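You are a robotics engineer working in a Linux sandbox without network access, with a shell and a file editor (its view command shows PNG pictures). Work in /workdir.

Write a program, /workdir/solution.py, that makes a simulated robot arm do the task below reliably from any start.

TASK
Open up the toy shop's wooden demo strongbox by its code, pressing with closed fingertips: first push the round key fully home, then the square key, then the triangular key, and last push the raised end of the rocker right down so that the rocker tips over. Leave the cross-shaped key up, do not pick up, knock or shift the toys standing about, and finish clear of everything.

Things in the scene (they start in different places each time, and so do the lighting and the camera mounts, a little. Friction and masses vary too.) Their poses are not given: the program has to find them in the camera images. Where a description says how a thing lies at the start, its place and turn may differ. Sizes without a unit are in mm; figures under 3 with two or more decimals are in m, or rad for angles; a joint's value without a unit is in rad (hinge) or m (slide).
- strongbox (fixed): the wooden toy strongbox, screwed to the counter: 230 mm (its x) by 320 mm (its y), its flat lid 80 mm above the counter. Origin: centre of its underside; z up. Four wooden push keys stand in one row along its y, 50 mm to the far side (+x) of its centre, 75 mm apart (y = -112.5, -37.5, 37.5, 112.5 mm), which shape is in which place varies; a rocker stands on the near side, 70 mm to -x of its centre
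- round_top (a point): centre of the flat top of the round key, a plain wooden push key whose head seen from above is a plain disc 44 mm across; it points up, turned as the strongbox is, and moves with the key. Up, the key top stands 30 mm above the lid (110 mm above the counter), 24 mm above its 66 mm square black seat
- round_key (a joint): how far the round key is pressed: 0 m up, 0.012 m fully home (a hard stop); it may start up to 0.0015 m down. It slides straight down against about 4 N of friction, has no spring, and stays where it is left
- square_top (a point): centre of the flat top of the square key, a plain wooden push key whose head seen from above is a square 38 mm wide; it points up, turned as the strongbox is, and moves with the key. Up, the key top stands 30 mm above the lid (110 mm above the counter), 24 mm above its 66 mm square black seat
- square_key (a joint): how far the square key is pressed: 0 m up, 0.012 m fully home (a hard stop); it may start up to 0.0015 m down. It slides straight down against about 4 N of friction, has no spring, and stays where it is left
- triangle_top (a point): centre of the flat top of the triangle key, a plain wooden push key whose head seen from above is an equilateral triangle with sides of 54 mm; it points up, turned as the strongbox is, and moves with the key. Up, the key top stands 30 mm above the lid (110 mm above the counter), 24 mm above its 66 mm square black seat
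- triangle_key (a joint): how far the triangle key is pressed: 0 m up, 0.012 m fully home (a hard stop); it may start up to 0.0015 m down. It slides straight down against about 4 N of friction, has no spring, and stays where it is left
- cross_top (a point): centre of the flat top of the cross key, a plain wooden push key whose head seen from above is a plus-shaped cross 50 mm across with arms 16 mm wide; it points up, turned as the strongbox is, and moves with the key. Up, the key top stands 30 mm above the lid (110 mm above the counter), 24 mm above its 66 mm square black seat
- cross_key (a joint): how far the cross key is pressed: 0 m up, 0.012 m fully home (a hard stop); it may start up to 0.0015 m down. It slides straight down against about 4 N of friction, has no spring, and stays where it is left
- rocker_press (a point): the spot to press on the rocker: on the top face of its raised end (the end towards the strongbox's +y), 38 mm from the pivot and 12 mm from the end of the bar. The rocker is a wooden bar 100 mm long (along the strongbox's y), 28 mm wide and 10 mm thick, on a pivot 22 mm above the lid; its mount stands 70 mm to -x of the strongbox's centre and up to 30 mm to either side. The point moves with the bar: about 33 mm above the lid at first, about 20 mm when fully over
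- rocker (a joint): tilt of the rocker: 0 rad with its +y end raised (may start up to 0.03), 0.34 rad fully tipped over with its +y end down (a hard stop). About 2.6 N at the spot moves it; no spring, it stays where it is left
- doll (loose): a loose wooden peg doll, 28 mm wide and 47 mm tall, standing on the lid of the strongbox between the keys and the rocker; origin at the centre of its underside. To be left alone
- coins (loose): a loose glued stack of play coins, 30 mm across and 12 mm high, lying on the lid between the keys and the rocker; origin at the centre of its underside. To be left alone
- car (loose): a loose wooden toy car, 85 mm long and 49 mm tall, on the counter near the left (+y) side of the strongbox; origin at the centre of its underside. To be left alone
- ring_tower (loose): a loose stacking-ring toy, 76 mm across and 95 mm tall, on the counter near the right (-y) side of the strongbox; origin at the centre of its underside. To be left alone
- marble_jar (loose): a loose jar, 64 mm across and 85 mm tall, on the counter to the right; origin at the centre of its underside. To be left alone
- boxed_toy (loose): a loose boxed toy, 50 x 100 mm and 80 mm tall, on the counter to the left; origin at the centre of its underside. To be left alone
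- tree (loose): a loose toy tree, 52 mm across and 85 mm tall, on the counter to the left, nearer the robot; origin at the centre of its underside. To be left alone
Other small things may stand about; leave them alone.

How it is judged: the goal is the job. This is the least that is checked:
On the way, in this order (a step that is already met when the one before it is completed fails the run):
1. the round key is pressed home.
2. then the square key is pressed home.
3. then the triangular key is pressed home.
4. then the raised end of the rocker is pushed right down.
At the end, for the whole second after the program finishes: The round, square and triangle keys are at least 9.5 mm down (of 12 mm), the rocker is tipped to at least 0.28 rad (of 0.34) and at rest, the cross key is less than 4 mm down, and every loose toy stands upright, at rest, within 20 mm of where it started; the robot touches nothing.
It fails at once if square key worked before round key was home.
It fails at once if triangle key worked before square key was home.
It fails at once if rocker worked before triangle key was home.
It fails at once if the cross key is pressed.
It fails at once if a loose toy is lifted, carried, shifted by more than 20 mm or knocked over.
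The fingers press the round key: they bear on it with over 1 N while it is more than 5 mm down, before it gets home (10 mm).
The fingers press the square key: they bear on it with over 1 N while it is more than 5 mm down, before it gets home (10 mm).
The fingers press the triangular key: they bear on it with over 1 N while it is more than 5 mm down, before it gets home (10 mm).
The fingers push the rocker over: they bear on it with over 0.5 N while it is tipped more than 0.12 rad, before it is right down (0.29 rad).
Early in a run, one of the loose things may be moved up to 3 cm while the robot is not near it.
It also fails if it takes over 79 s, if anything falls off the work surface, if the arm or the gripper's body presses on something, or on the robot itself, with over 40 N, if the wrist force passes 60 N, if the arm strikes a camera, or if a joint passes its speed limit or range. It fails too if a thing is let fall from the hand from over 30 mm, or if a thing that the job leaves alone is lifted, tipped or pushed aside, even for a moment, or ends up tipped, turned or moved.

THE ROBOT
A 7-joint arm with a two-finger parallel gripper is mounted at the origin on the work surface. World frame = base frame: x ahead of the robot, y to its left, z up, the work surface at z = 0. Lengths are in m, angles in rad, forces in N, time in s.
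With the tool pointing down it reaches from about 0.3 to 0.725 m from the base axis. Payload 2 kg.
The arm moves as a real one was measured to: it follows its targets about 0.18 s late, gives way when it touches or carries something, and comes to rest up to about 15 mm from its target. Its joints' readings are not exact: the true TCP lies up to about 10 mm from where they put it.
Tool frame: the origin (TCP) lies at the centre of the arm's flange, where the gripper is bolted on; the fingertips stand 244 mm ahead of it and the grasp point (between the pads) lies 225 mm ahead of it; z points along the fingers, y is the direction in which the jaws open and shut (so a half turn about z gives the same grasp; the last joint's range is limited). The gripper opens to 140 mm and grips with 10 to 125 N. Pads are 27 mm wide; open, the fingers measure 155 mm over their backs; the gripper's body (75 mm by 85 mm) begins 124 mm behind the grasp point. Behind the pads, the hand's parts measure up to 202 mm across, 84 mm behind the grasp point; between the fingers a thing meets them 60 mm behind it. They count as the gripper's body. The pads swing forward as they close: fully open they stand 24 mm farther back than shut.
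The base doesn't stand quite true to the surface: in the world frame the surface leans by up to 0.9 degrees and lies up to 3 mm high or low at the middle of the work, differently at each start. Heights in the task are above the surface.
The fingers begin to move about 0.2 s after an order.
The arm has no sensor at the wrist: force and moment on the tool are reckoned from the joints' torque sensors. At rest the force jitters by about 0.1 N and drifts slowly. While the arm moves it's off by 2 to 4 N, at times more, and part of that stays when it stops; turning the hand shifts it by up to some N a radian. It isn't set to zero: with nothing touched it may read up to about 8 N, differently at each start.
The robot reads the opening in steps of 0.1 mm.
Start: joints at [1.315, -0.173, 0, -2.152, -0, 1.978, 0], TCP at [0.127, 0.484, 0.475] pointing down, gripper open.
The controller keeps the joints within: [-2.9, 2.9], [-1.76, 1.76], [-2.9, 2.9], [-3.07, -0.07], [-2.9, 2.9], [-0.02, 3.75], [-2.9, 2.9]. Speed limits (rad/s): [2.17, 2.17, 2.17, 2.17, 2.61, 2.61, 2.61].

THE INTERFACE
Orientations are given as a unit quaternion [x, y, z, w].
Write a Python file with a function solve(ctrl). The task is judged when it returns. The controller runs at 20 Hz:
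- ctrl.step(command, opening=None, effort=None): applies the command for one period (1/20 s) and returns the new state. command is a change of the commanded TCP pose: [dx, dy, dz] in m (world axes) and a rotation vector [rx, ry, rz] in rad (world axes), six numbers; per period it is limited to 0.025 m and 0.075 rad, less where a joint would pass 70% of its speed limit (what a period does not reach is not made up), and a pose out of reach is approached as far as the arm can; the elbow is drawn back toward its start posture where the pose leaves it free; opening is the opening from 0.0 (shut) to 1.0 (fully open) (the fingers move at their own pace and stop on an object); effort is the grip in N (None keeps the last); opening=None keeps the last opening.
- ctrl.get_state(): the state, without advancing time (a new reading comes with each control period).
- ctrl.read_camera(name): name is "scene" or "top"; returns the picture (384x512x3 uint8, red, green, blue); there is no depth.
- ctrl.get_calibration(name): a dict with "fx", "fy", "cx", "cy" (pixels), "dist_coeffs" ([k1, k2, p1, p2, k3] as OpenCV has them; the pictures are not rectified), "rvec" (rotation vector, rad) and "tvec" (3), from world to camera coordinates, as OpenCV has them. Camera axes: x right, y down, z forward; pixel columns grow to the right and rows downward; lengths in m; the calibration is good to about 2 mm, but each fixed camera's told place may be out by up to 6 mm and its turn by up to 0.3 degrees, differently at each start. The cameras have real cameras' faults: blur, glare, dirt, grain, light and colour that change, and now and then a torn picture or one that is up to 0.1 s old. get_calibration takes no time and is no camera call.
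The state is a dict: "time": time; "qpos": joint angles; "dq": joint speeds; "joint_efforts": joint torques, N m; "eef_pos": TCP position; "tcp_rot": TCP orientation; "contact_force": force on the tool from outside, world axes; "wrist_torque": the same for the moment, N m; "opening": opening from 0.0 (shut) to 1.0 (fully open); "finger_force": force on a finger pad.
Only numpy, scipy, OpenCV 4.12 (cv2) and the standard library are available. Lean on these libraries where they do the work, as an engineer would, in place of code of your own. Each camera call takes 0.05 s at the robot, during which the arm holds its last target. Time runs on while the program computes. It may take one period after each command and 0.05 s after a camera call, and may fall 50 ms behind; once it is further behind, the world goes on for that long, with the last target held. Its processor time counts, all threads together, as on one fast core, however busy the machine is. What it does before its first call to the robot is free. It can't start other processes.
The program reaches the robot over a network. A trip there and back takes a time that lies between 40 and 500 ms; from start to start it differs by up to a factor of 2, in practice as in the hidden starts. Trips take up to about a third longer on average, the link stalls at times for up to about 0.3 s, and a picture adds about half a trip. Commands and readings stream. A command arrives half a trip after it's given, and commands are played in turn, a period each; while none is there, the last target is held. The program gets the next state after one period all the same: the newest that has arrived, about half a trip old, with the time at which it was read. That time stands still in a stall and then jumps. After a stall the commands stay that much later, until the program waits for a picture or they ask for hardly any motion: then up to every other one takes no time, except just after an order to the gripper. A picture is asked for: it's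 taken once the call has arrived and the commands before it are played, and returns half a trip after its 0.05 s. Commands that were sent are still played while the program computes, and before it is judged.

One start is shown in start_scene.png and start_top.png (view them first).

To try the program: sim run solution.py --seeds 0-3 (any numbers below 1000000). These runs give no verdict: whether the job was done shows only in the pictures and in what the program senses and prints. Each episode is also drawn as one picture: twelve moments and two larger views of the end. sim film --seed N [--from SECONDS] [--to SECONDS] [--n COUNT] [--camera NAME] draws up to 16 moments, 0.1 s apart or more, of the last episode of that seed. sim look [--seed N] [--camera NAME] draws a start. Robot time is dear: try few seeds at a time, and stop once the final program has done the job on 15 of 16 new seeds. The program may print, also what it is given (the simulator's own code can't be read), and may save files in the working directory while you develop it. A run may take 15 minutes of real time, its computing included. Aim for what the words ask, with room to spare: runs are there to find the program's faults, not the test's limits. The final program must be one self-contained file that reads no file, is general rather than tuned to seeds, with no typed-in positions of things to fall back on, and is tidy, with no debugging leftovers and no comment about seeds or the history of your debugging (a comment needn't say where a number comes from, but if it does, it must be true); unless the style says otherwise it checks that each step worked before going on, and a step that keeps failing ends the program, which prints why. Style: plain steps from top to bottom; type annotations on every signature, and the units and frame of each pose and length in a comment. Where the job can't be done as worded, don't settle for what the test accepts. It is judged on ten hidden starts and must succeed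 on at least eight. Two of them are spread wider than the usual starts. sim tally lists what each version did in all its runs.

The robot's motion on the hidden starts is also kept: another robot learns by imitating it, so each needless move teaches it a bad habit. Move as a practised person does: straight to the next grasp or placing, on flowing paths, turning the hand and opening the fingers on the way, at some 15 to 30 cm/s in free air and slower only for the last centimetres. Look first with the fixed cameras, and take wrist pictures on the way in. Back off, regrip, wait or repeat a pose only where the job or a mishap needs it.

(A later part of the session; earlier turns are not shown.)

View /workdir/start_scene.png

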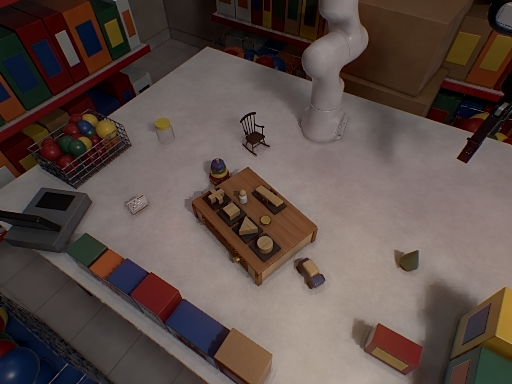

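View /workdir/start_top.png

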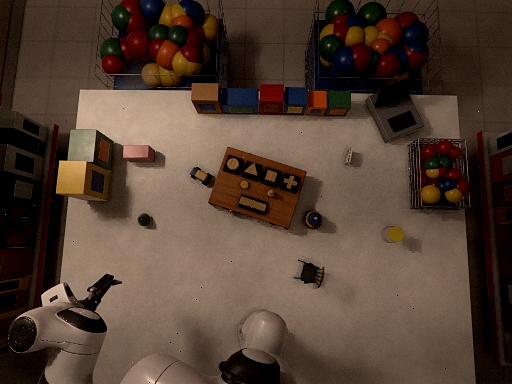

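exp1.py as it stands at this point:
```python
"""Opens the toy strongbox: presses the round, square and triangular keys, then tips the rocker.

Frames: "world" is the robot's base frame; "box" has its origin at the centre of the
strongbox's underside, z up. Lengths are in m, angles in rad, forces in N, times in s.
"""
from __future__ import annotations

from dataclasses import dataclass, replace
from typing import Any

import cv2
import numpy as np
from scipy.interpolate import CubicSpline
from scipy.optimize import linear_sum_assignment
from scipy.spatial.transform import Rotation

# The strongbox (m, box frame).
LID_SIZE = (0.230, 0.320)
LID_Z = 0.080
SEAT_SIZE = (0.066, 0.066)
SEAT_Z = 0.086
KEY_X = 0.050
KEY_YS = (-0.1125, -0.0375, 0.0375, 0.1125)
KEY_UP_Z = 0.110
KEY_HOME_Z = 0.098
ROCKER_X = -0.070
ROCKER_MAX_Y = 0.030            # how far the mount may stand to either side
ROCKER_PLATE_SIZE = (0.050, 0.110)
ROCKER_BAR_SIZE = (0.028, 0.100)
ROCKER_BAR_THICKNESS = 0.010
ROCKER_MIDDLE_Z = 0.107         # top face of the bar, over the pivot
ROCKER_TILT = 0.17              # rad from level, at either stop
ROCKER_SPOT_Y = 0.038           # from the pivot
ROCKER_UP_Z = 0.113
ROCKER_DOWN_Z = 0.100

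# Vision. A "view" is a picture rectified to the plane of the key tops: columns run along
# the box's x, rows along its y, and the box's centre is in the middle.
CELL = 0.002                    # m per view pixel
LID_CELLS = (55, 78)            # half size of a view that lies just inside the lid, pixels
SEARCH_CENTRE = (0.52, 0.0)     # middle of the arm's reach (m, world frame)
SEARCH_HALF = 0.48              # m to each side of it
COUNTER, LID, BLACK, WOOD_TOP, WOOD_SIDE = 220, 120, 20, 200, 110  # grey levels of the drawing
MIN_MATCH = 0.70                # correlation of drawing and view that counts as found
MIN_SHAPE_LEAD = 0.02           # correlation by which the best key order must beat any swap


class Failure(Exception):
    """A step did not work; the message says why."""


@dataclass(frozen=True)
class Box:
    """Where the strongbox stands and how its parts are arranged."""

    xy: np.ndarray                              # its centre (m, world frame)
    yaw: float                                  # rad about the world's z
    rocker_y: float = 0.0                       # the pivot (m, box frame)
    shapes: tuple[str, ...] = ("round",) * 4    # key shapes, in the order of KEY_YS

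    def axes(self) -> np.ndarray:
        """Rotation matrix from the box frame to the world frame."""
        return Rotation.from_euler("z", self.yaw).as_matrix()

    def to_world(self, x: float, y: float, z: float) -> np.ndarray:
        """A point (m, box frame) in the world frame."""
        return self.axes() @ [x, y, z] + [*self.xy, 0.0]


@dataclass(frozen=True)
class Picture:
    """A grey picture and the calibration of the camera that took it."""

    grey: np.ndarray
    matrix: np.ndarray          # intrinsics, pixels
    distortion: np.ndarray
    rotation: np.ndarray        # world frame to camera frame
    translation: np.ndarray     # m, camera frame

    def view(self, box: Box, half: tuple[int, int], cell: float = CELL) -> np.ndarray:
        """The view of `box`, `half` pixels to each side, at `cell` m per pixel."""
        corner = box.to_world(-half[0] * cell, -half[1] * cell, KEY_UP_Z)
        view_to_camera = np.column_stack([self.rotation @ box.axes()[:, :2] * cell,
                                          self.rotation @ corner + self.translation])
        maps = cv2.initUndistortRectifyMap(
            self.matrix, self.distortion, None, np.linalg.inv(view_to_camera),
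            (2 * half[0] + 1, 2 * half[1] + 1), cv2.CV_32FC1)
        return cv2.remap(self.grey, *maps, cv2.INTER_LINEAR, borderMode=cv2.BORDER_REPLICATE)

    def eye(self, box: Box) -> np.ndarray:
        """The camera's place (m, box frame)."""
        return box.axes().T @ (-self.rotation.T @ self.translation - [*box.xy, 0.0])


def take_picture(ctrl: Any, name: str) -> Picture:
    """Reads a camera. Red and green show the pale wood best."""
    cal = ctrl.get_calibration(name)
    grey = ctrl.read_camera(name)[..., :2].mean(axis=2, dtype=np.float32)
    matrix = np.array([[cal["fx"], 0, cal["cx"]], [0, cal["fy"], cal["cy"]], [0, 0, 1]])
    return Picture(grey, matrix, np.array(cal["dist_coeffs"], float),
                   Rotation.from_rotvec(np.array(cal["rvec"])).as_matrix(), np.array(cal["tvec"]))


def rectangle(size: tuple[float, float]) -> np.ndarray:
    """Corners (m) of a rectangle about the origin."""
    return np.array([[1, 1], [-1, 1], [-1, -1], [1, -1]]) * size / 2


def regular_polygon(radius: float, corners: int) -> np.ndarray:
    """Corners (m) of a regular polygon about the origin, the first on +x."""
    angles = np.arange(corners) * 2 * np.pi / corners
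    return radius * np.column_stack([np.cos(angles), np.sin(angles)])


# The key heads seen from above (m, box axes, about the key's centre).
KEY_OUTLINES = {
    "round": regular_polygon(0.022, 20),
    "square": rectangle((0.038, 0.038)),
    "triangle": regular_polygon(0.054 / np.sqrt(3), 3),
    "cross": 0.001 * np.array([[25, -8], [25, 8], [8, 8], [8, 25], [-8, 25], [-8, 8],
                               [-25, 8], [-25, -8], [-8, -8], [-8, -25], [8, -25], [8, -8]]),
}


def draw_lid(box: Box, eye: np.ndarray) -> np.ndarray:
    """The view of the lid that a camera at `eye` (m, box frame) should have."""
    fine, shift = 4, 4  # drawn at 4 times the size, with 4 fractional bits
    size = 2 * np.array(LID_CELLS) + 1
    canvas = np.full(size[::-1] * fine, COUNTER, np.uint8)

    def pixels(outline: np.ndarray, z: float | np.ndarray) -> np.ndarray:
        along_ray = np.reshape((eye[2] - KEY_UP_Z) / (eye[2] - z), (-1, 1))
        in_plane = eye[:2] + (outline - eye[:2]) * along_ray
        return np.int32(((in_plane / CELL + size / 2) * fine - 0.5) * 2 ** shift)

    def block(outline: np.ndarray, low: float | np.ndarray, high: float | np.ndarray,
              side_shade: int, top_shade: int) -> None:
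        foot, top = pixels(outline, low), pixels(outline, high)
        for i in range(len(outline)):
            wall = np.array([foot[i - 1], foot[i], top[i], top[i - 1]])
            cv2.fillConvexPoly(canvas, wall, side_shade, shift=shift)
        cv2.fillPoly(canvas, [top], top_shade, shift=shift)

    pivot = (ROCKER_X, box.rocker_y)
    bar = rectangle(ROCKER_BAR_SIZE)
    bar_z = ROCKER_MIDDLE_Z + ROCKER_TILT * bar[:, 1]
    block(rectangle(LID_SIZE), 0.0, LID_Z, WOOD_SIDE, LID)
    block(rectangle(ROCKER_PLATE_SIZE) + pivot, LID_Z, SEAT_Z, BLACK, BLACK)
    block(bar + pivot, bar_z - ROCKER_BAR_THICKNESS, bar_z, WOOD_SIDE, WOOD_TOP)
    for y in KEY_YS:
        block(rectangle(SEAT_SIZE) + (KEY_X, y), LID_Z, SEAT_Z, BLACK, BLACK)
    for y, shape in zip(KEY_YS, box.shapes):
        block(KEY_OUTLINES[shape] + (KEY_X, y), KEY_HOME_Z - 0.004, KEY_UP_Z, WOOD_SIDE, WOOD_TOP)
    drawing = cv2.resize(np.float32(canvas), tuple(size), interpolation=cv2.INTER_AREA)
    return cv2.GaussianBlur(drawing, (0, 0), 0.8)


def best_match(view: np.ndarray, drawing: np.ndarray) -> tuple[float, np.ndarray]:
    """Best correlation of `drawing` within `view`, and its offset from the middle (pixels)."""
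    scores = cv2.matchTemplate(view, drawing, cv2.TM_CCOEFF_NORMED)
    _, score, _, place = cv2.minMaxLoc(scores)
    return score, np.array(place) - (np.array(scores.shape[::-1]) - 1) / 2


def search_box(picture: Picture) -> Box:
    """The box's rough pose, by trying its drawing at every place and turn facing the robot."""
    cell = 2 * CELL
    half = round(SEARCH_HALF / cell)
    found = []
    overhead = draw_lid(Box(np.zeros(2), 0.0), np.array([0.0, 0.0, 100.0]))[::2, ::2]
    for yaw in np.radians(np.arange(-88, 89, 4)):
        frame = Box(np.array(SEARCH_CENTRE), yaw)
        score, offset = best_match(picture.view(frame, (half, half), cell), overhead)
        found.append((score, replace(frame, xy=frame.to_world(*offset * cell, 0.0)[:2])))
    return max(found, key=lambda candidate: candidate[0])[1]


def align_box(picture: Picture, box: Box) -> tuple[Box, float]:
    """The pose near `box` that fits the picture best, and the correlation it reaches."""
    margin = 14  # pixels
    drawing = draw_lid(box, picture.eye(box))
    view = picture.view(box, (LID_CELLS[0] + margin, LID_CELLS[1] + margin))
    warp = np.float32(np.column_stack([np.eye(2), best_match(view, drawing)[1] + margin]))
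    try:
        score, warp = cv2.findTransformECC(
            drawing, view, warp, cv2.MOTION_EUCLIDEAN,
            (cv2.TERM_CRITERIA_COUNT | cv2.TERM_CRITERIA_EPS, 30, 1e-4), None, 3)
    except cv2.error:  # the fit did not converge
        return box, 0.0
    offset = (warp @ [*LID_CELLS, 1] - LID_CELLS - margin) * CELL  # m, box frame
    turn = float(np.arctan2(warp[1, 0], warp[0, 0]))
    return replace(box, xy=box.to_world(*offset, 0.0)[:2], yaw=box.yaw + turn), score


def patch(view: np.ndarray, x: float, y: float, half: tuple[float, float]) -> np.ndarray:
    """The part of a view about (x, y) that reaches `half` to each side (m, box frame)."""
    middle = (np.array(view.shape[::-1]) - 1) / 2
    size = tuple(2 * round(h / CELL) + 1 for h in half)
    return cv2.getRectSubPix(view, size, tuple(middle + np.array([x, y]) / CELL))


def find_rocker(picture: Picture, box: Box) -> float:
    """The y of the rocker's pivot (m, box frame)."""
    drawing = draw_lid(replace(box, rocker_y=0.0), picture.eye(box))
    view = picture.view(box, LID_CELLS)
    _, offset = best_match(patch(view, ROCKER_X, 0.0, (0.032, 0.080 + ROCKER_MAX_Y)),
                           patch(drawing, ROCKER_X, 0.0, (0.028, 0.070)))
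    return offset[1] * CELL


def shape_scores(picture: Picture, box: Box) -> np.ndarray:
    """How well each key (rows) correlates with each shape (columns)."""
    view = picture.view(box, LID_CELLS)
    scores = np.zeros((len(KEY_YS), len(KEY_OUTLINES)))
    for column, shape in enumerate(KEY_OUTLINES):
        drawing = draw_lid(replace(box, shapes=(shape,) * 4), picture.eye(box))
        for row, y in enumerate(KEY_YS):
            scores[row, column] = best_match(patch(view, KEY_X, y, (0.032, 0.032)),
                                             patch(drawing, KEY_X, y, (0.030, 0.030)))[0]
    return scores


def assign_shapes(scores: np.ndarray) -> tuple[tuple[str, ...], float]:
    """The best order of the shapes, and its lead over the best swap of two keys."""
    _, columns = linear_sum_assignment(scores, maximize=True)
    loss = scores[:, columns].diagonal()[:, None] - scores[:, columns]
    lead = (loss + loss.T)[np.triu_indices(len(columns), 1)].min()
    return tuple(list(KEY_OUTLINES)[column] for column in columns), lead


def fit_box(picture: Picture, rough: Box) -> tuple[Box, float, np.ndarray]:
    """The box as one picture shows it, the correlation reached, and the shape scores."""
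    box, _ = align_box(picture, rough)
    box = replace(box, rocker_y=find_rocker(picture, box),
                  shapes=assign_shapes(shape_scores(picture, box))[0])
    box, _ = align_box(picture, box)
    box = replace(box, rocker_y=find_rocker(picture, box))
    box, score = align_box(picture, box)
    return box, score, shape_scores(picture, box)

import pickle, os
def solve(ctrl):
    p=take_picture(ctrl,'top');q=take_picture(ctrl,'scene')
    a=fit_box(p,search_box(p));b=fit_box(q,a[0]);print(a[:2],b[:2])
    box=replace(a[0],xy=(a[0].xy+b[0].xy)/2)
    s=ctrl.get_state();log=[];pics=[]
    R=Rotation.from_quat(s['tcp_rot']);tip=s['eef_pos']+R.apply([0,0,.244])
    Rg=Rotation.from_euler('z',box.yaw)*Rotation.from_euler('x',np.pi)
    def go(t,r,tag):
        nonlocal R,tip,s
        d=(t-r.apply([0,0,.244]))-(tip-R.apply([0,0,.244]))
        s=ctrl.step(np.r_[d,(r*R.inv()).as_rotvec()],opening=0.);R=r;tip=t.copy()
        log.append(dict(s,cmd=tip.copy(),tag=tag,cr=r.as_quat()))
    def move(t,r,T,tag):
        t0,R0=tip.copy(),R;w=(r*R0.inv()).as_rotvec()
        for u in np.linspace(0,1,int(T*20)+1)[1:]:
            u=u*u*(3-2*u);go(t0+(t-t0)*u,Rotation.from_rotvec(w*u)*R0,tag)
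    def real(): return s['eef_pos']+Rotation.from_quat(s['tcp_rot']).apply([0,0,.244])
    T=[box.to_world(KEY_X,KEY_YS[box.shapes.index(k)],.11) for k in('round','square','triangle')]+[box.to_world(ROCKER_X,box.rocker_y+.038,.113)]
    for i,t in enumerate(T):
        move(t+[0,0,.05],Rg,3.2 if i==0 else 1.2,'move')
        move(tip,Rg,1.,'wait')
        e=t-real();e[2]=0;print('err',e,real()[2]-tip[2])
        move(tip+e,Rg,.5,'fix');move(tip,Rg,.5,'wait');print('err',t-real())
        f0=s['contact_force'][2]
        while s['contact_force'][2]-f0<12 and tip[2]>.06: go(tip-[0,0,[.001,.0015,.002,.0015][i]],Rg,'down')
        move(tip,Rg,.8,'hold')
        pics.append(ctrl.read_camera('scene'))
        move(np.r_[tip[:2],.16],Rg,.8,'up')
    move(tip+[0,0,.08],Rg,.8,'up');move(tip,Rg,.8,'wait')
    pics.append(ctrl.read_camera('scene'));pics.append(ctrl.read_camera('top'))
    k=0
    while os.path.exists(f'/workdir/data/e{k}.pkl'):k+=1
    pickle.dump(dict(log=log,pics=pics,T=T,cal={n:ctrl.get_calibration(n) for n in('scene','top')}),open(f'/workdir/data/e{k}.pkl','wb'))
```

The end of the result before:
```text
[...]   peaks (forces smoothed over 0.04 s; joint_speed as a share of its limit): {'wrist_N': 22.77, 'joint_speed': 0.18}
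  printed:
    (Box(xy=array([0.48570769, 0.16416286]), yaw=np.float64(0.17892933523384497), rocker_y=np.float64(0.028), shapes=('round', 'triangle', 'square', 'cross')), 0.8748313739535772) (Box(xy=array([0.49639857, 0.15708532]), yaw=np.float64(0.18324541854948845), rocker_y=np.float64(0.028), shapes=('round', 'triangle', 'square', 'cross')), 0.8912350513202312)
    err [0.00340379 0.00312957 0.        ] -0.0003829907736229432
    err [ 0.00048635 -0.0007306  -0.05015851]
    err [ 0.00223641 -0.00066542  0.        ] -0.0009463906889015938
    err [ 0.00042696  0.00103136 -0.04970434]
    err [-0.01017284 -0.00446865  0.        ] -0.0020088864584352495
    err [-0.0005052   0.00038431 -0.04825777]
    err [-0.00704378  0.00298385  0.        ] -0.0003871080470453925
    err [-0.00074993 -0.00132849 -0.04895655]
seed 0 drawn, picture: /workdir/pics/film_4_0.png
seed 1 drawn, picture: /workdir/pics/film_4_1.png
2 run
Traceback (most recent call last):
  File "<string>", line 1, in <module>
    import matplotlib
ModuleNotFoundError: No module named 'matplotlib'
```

```bash
cd /workdir; cat > plot.py <<'E'
import pickle,cv2,numpy as np,sys
from scipy.spatial.transform import Rotation as Ro
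def panel(t,ys,lo,hi,step,name,W=1700,H=230):
    im=np.full((H,W,3),255,'u1');X=lambda t_:(t_-t[0])/(t[-1]-t[0])*(W-50)+45;Y=lambda y:H-5-(y-lo)/(hi-lo)*(H-10)
    for g in np.arange(lo,hi+1e-9,step):
        cv2.line(im,(40,int(Y(g))),(W,int(Y(g))),(220,)*3);cv2.putText(im,f'{g:g}',(0,int(Y(g))+4),0,.4,(0,0,0))
    for g in range(int(t[0])+1,int(t[-1])+1):
        cv2.line(im,(int(X(g)),0),(int(X(g)),H),(230,)*3);cv2.putText(im,str(g),(int(X(g)),H-3),0,.35,(0,0,0))
    for y,c in zip(ys,[(0,0,255),(0,160,0),(255,0,0),(0,0,0)]):
        cv2.polylines(im,[np.int32(np.c_[X(t),Y(np.clip(y,lo,hi))]*16)],False,c,1,cv2.LINE_AA,4)
    cv2.putText(im,name,(60,15),0,.5,(0,0,0));return im
if __name__=='__main__':
  out=[]
  for f in sys.argv[1:]:
    d=pickle.load(open(f,'rb'));L=d['log'];t=np.arange(len(L))/20
    tip=np.array([s['eef_pos']+Ro.from_quat(s['tcp_rot']).apply([0,0,.244]) for s in L])*1e3;cmd=np.array([s['cmd'] for s in L])*1e3;F=np.array([s['contact_force'] for s in L])
    out+=[panel(t,[cmd[:,2],tip[:,2]],70,170,10,'z cmd/meas'),panel(t,F.T,-10,25,5,'F'),panel(t,(tip-cmd).T,-20,20,5,'err')]
  cv2.imwrite('v.png',np.vstack(out))
E
python3 plot.py data/e0.pkl data/e1.pkl
python3 - <<'E'
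import pickle,cv2,numpy as np
rows=[]
for k in(0,1):
    d=pickle.load(open(f'/workdir/data/e{k}.pkl','rb'));c=d['cal']['scene'];K=np.array([[c['fx'],0,c['cx']],[0,c['fy'],c['cy']],[0,0,1]]);r=[]
    for t,im in zip(d['T'],d['pics']):
        u=cv2.projectPoints(t[None],c['rvec'],c['tvec'],K,c['dist_coeffs'])[0].ravel().astype(int)
        r.append(cv2.resize(im[u[1]-55:u[1]+25,u[0]-35:u[0]+35],None,fx=6,fy=6,interpolation=cv2.INTER_CUBIC))
    rows.append(np.hstack(r))
cv2.imwrite('/workdir/w.png',np.vstack(rows)[...,::-1])
E
```

View /workdir/v.png

View /workdir/w.png

View /workdir/pics/film_4_0.png

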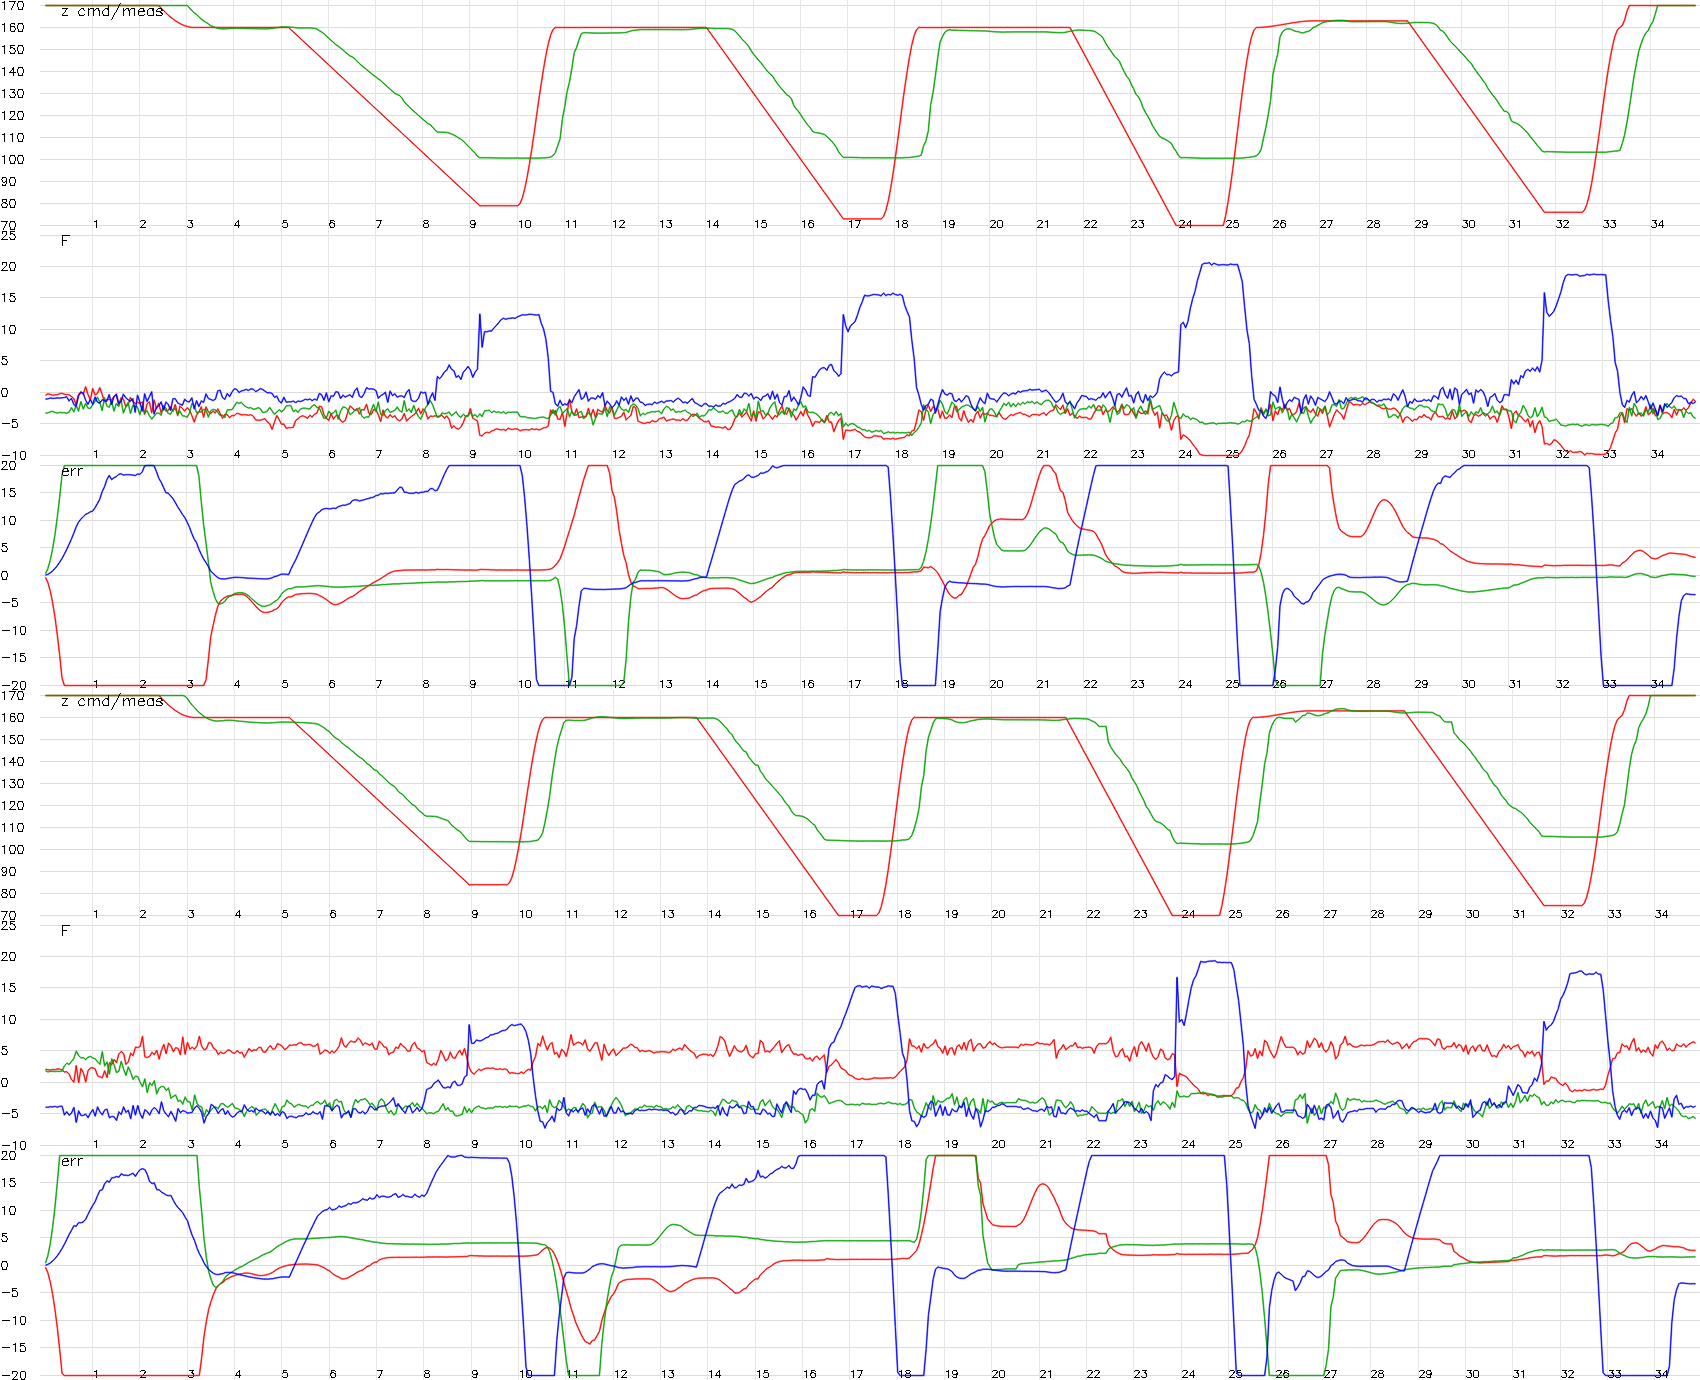

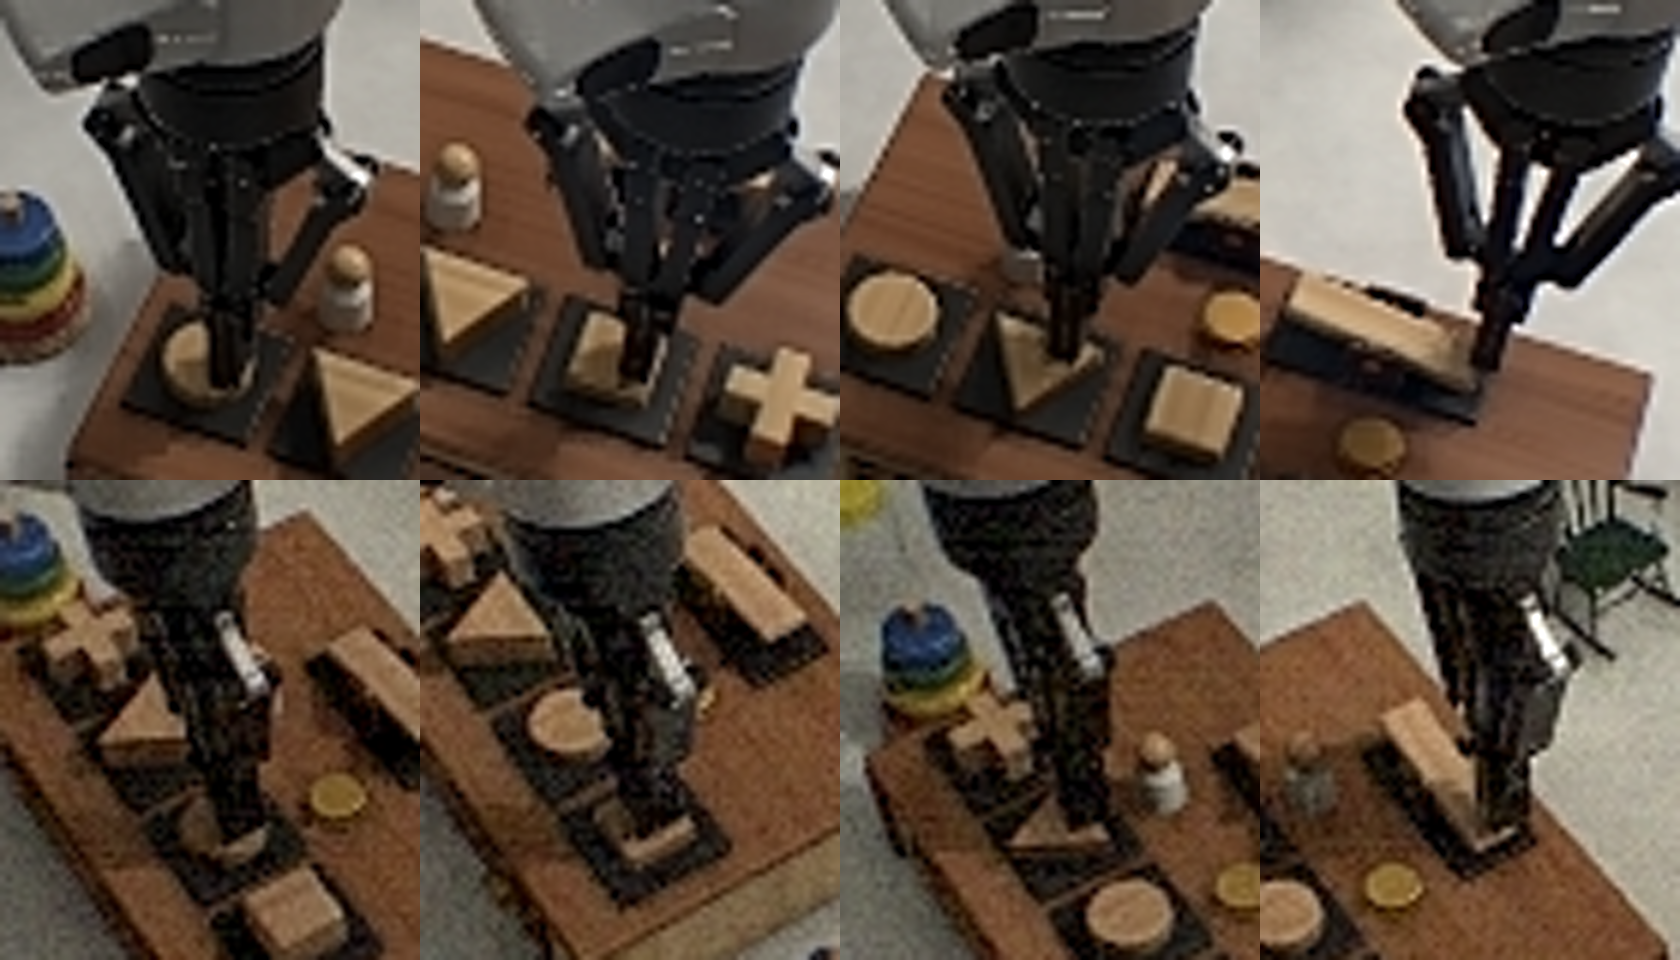

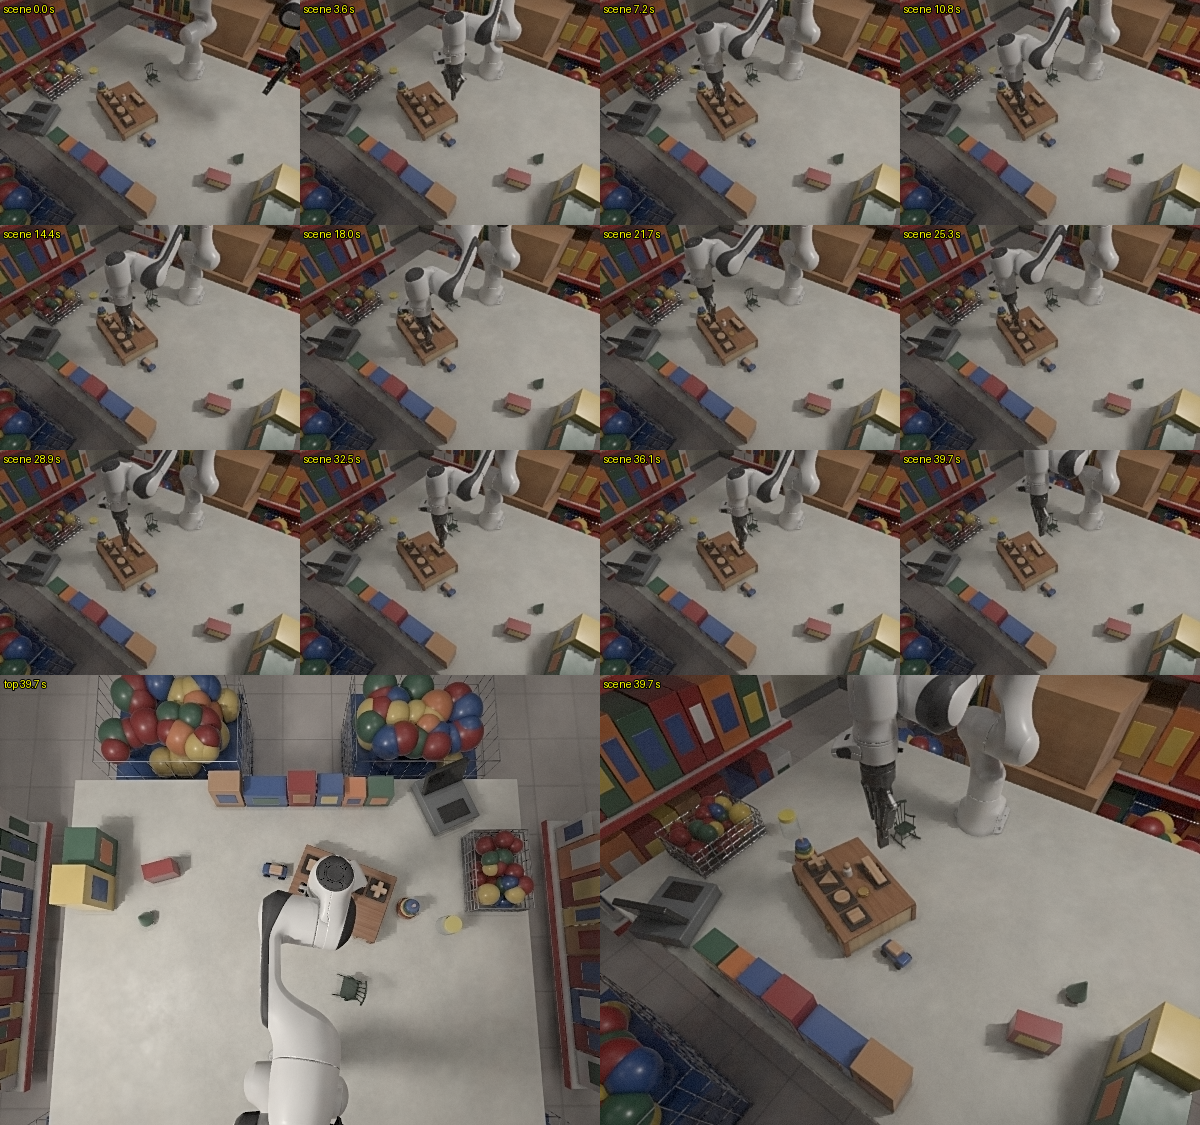

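```bash
cd /workdir; cat > mot.py <<'E'


TIP = np.array([0.0, 0.0, 0.244])
PERIOD = 0.05
FREE_SPEED = 0.28
PRESS_SPEED = 0.035
ACCELERATION = 0.45
ROUNDING = 0.050
from scipy.ndimage import uniform_filter1d

class Arm:
    def __init__(self, ctrl):
        self.ctrl = ctrl
        self.state = ctrl.get_state()
        self.turn = Rotation.from_quat(self.state["tcp_rot"])
        self.target = self.tip()

    def tip(self):
        return self.state["eef_pos"] + Rotation.from_quat(self.state["tcp_rot"]).apply(TIP)

    def step(self, target, turn):
        shift = target - turn.apply(TIP) - (self.target - self.turn.apply(TIP))
        self.state = self.ctrl.step(np.r_[shift, (turn * self.turn.inv()).as_rotvec()], opening=0.0)
        self.target, self.turn = target, turn
        LOG.append(dict(self.state,cmd=target.copy()))

    def glide(self, corners, turn, end_speed):
        points = np.array([self.target, *corners])
        along = np.r_[0, np.cumsum(np.linalg.norm(np.diff(points, axis=0), axis=1))]
        dense = np.linspace(0, along[-1], int(along[-1] / 0.001) + 2)
        path = np.column_stack([np.interp(dense, along, p) for p in points.T])
        w = int(ROUNDING / 0.001) | 1
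        path = uniform_filter1d(np.pad(path, ((w, w), (0, 0)), "reflect", reflect_type="odd"), w, axis=0)[w:-w]
        along = np.r_[0, np.cumsum(np.linalg.norm(np.diff(path, axis=0), axis=1))]
        speed = np.minimum(FREE_SPEED, np.sqrt(np.minimum(2 * ACCELERATION * along, end_speed ** 2 + 2 * ACCELERATION * (along[-1] - along))))
        times = np.r_[0, np.cumsum(2 * np.diff(along) / (speed[1:] + speed[:-1]))]
        start, swing = self.turn, (turn * self.turn.inv()).as_rotvec()
        for t in np.linspace(0, times[-1], int(np.ceil(times[-1] / PERIOD)) + 1)[1:]:
            u = min(1, np.interp(t, times, along) / (along[-1]-.03))
            self.step(np.array([np.interp(t, times, p) for p in path.T]), Rotation.from_rotvec(swing * u) * start)

import pickle, os
LOG=[]
def solve(ctrl):
    p=take_picture(ctrl,'top');q=take_picture(ctrl,'scene')
    a=fit_box(p,search_box(p));b=fit_box(q,a[0]);print(a[0].xy,a[1],b[0].xy,b[1],a[0].shapes==b[0].shapes)
    box=replace(a[0],xy=(a[0].xy+b[0].xy)/2)
    arm=Arm(ctrl);pics=[];tips=[];marks=[]
    Rg=Rotation.from_euler('z',box.yaw)*Rotation.from_euler('x',np.pi)
    T=[box.to_world(KEY_X,KEY_YS[box.shapes.index(k)],.11) for k in('round','square','triangle')]+[box.to_world(ROCKER_X,box.rocker_y+.036,.113)]
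    for i,t in enumerate(T):
        way=[np.r_[arm.target[:2],.158]] if i else []
        arm.glide(way+[np.r_[t[:2],.158 if i else .175],np.r_[t[:2],.128]],Rg,PRESS_SPEED)
        f0=np.median([s['contact_force'][2] for s in LOG[-10:]]);n=0;m=len(LOG)
        while n<2 and arm.target[2]>.055:
            arm.step(arm.target-[0,0,PRESS_SPEED*PERIOD],Rg);n=n+1 if arm.state['contact_force'][2]-f0>9 else 0
        marks.append((m,len(LOG)))
        pics.append(take_picture(ctrl,'scene').__dict__);arm.state=ctrl.get_state();tips.append(arm.tip());print(((arm.tip()-t)*1e3).round(1))
    arm.glide([np.r_[t[:2],.22]],Rg,0.)
    for i in range(4):arm.step(arm.target,Rg)
    pics.append(take_picture(ctrl,'scene').__dict__)
    pickle.dump(dict(log=LOG,pics=pics,T=T,tips=tips,marks=marks,p=p.__dict__,q=q.__dict__,a=a[0].__dict__,b=b[0].__dict__),open(f'/workdir/data/m{int(box.xy[0]*1e4)}.pkl','wb'))
E
cat vis.py mot.py > exp2.py; sim run exp2.py --seeds 2-7; ls data; python3 plot.py $(ls data/m*|head -2)
```

View /workdir/v.png

```text
seed 2: ran (20.76 s, 0.2 s of it while the program computed)
  peaks (forces smoothed over 0.04 s; joint_speed as a share of its limit): {'wrist_N': 22.82, 'joint_speed': 0.38}
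  printed:
    [ 0.53947759 -0.0111437 ] 0.9135903136014679 [ 0.53484155 -0.00290352] 0.8334166204486798 True
    [-0.4 -2.8 -9.6]
    [ 1.   4.  -8.7]
    [-2.6  5.5 -7.6]
    [  1.1   7.3 -11. ]
seed 3: ran (20.2 s, 0.2 s of it while the program computed)
  peaks (forces smoothed over 0.04 s; joint_speed as a share of its limit): {'wrist_N': 21.13, 'joint_speed': 0.26}
  printed:
    [ 0.5528819  -0.03188867] 0.8800110392158161 [ 0.55619562 -0.02434744] 0.9035965306422793 True
    [ 0.5 -2.8 -9.5]
    [-4.8 -0.3 -8.6]
    [ 0.6  4.2 -9.9]
    [  1.2   5.4 -12.8]
seed 4: ran (20.66 s, 0.19 s of it while the program computed)
  peaks (forces smoothed over 0.04 s; joint_speed as a share of its limit): {'wrist_N': 23.36, 'joint_speed': 0.39}
  printed:
    [ 0.57356681 -0.10061588] 0.8399273072194297 [ 0.57419654 -0.10201094] 0.8405543623903791 True
    [-2.9  0.6 -5.9]
    [ 2.4  4.2 -5.5]
    [ 1.1  5.7 -6.2]
    [ 2.5  5.2 -6.5]
seed 5: ran (19.17 s, 0.22 s of it while the program computed)
  peaks (forces smoothed over 0.04 s; joint_speed as a share of its limit): {'wrist_N': 21.01, 'joint_speed': 0.3}
  printed:
    [0.49520731 0.03421592] 0.9110005744238758 [0.49712699 0.03296008] 0.8652658810911867 True
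    [ 1.9 -4.4 -7.6]
    [ 1.1  1.5 -9.5]
    [  1.3   2.2 -10.5]
    [ 1.2 -0.1 -9.4]
seed 6: ran (20.95 s, 0.21 s of it while the program computed)
  peaks (forces smoothed over 0.04 s; joint_speed as a share of its limit): {'wrist_N': 26.48, 'joint_speed': 0.35}
  printed:
    [0.55870018 0.05428631] 0.8422898994054653 [0.56360433 0.05703986] 0.8555068936854696 True
    [-2.  -1.6 -7.1]
    [-0.4  4.9 -6.6]
    [ 0.7  1.9 -6.9]
    [ 0.7  6.8 -7.3]
seed 7: ran (18.8 s, 0.22 s of it while the program computed)
  peaks (forces smoothed over 0.04 s; joint_speed as a share of its limit): {'wrist_N': 21.95, 'joint_speed': 0.37}
  printed:
    [0.5038616  0.16606418] 0.9111220084687355 [0.4999164  0.16899654] 0.9167885796896863 True
    [ 0.3 -3.6 -5.9]
    [-3.4  4.5 -4. ]
    [-4.9  2.7 -3. ]
    [-0.4  6.  -6.8]
seed 2 drawn, picture: /workdir/pics/film_10_2.png
seed 3 drawn, picture: /workdir/pics/film_10_3.png
seed 4 drawn, picture: /workdir/pics/film_10_4.png
seed 5 drawn, picture: /workdir/pics/film_10_5.png
seed 6 drawn, picture: /workdir/pics/film_10_6.png
seed 7 drawn, picture: /workdir/pics/film_10_7.png
6 run
e0.pkl
e1.pkl
g0.pkl
g1.pkl
m4961.pkl
m5018.pkl
m5371.pkl
m5545.pkl
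m5611.pkl
m5738.pkl
```

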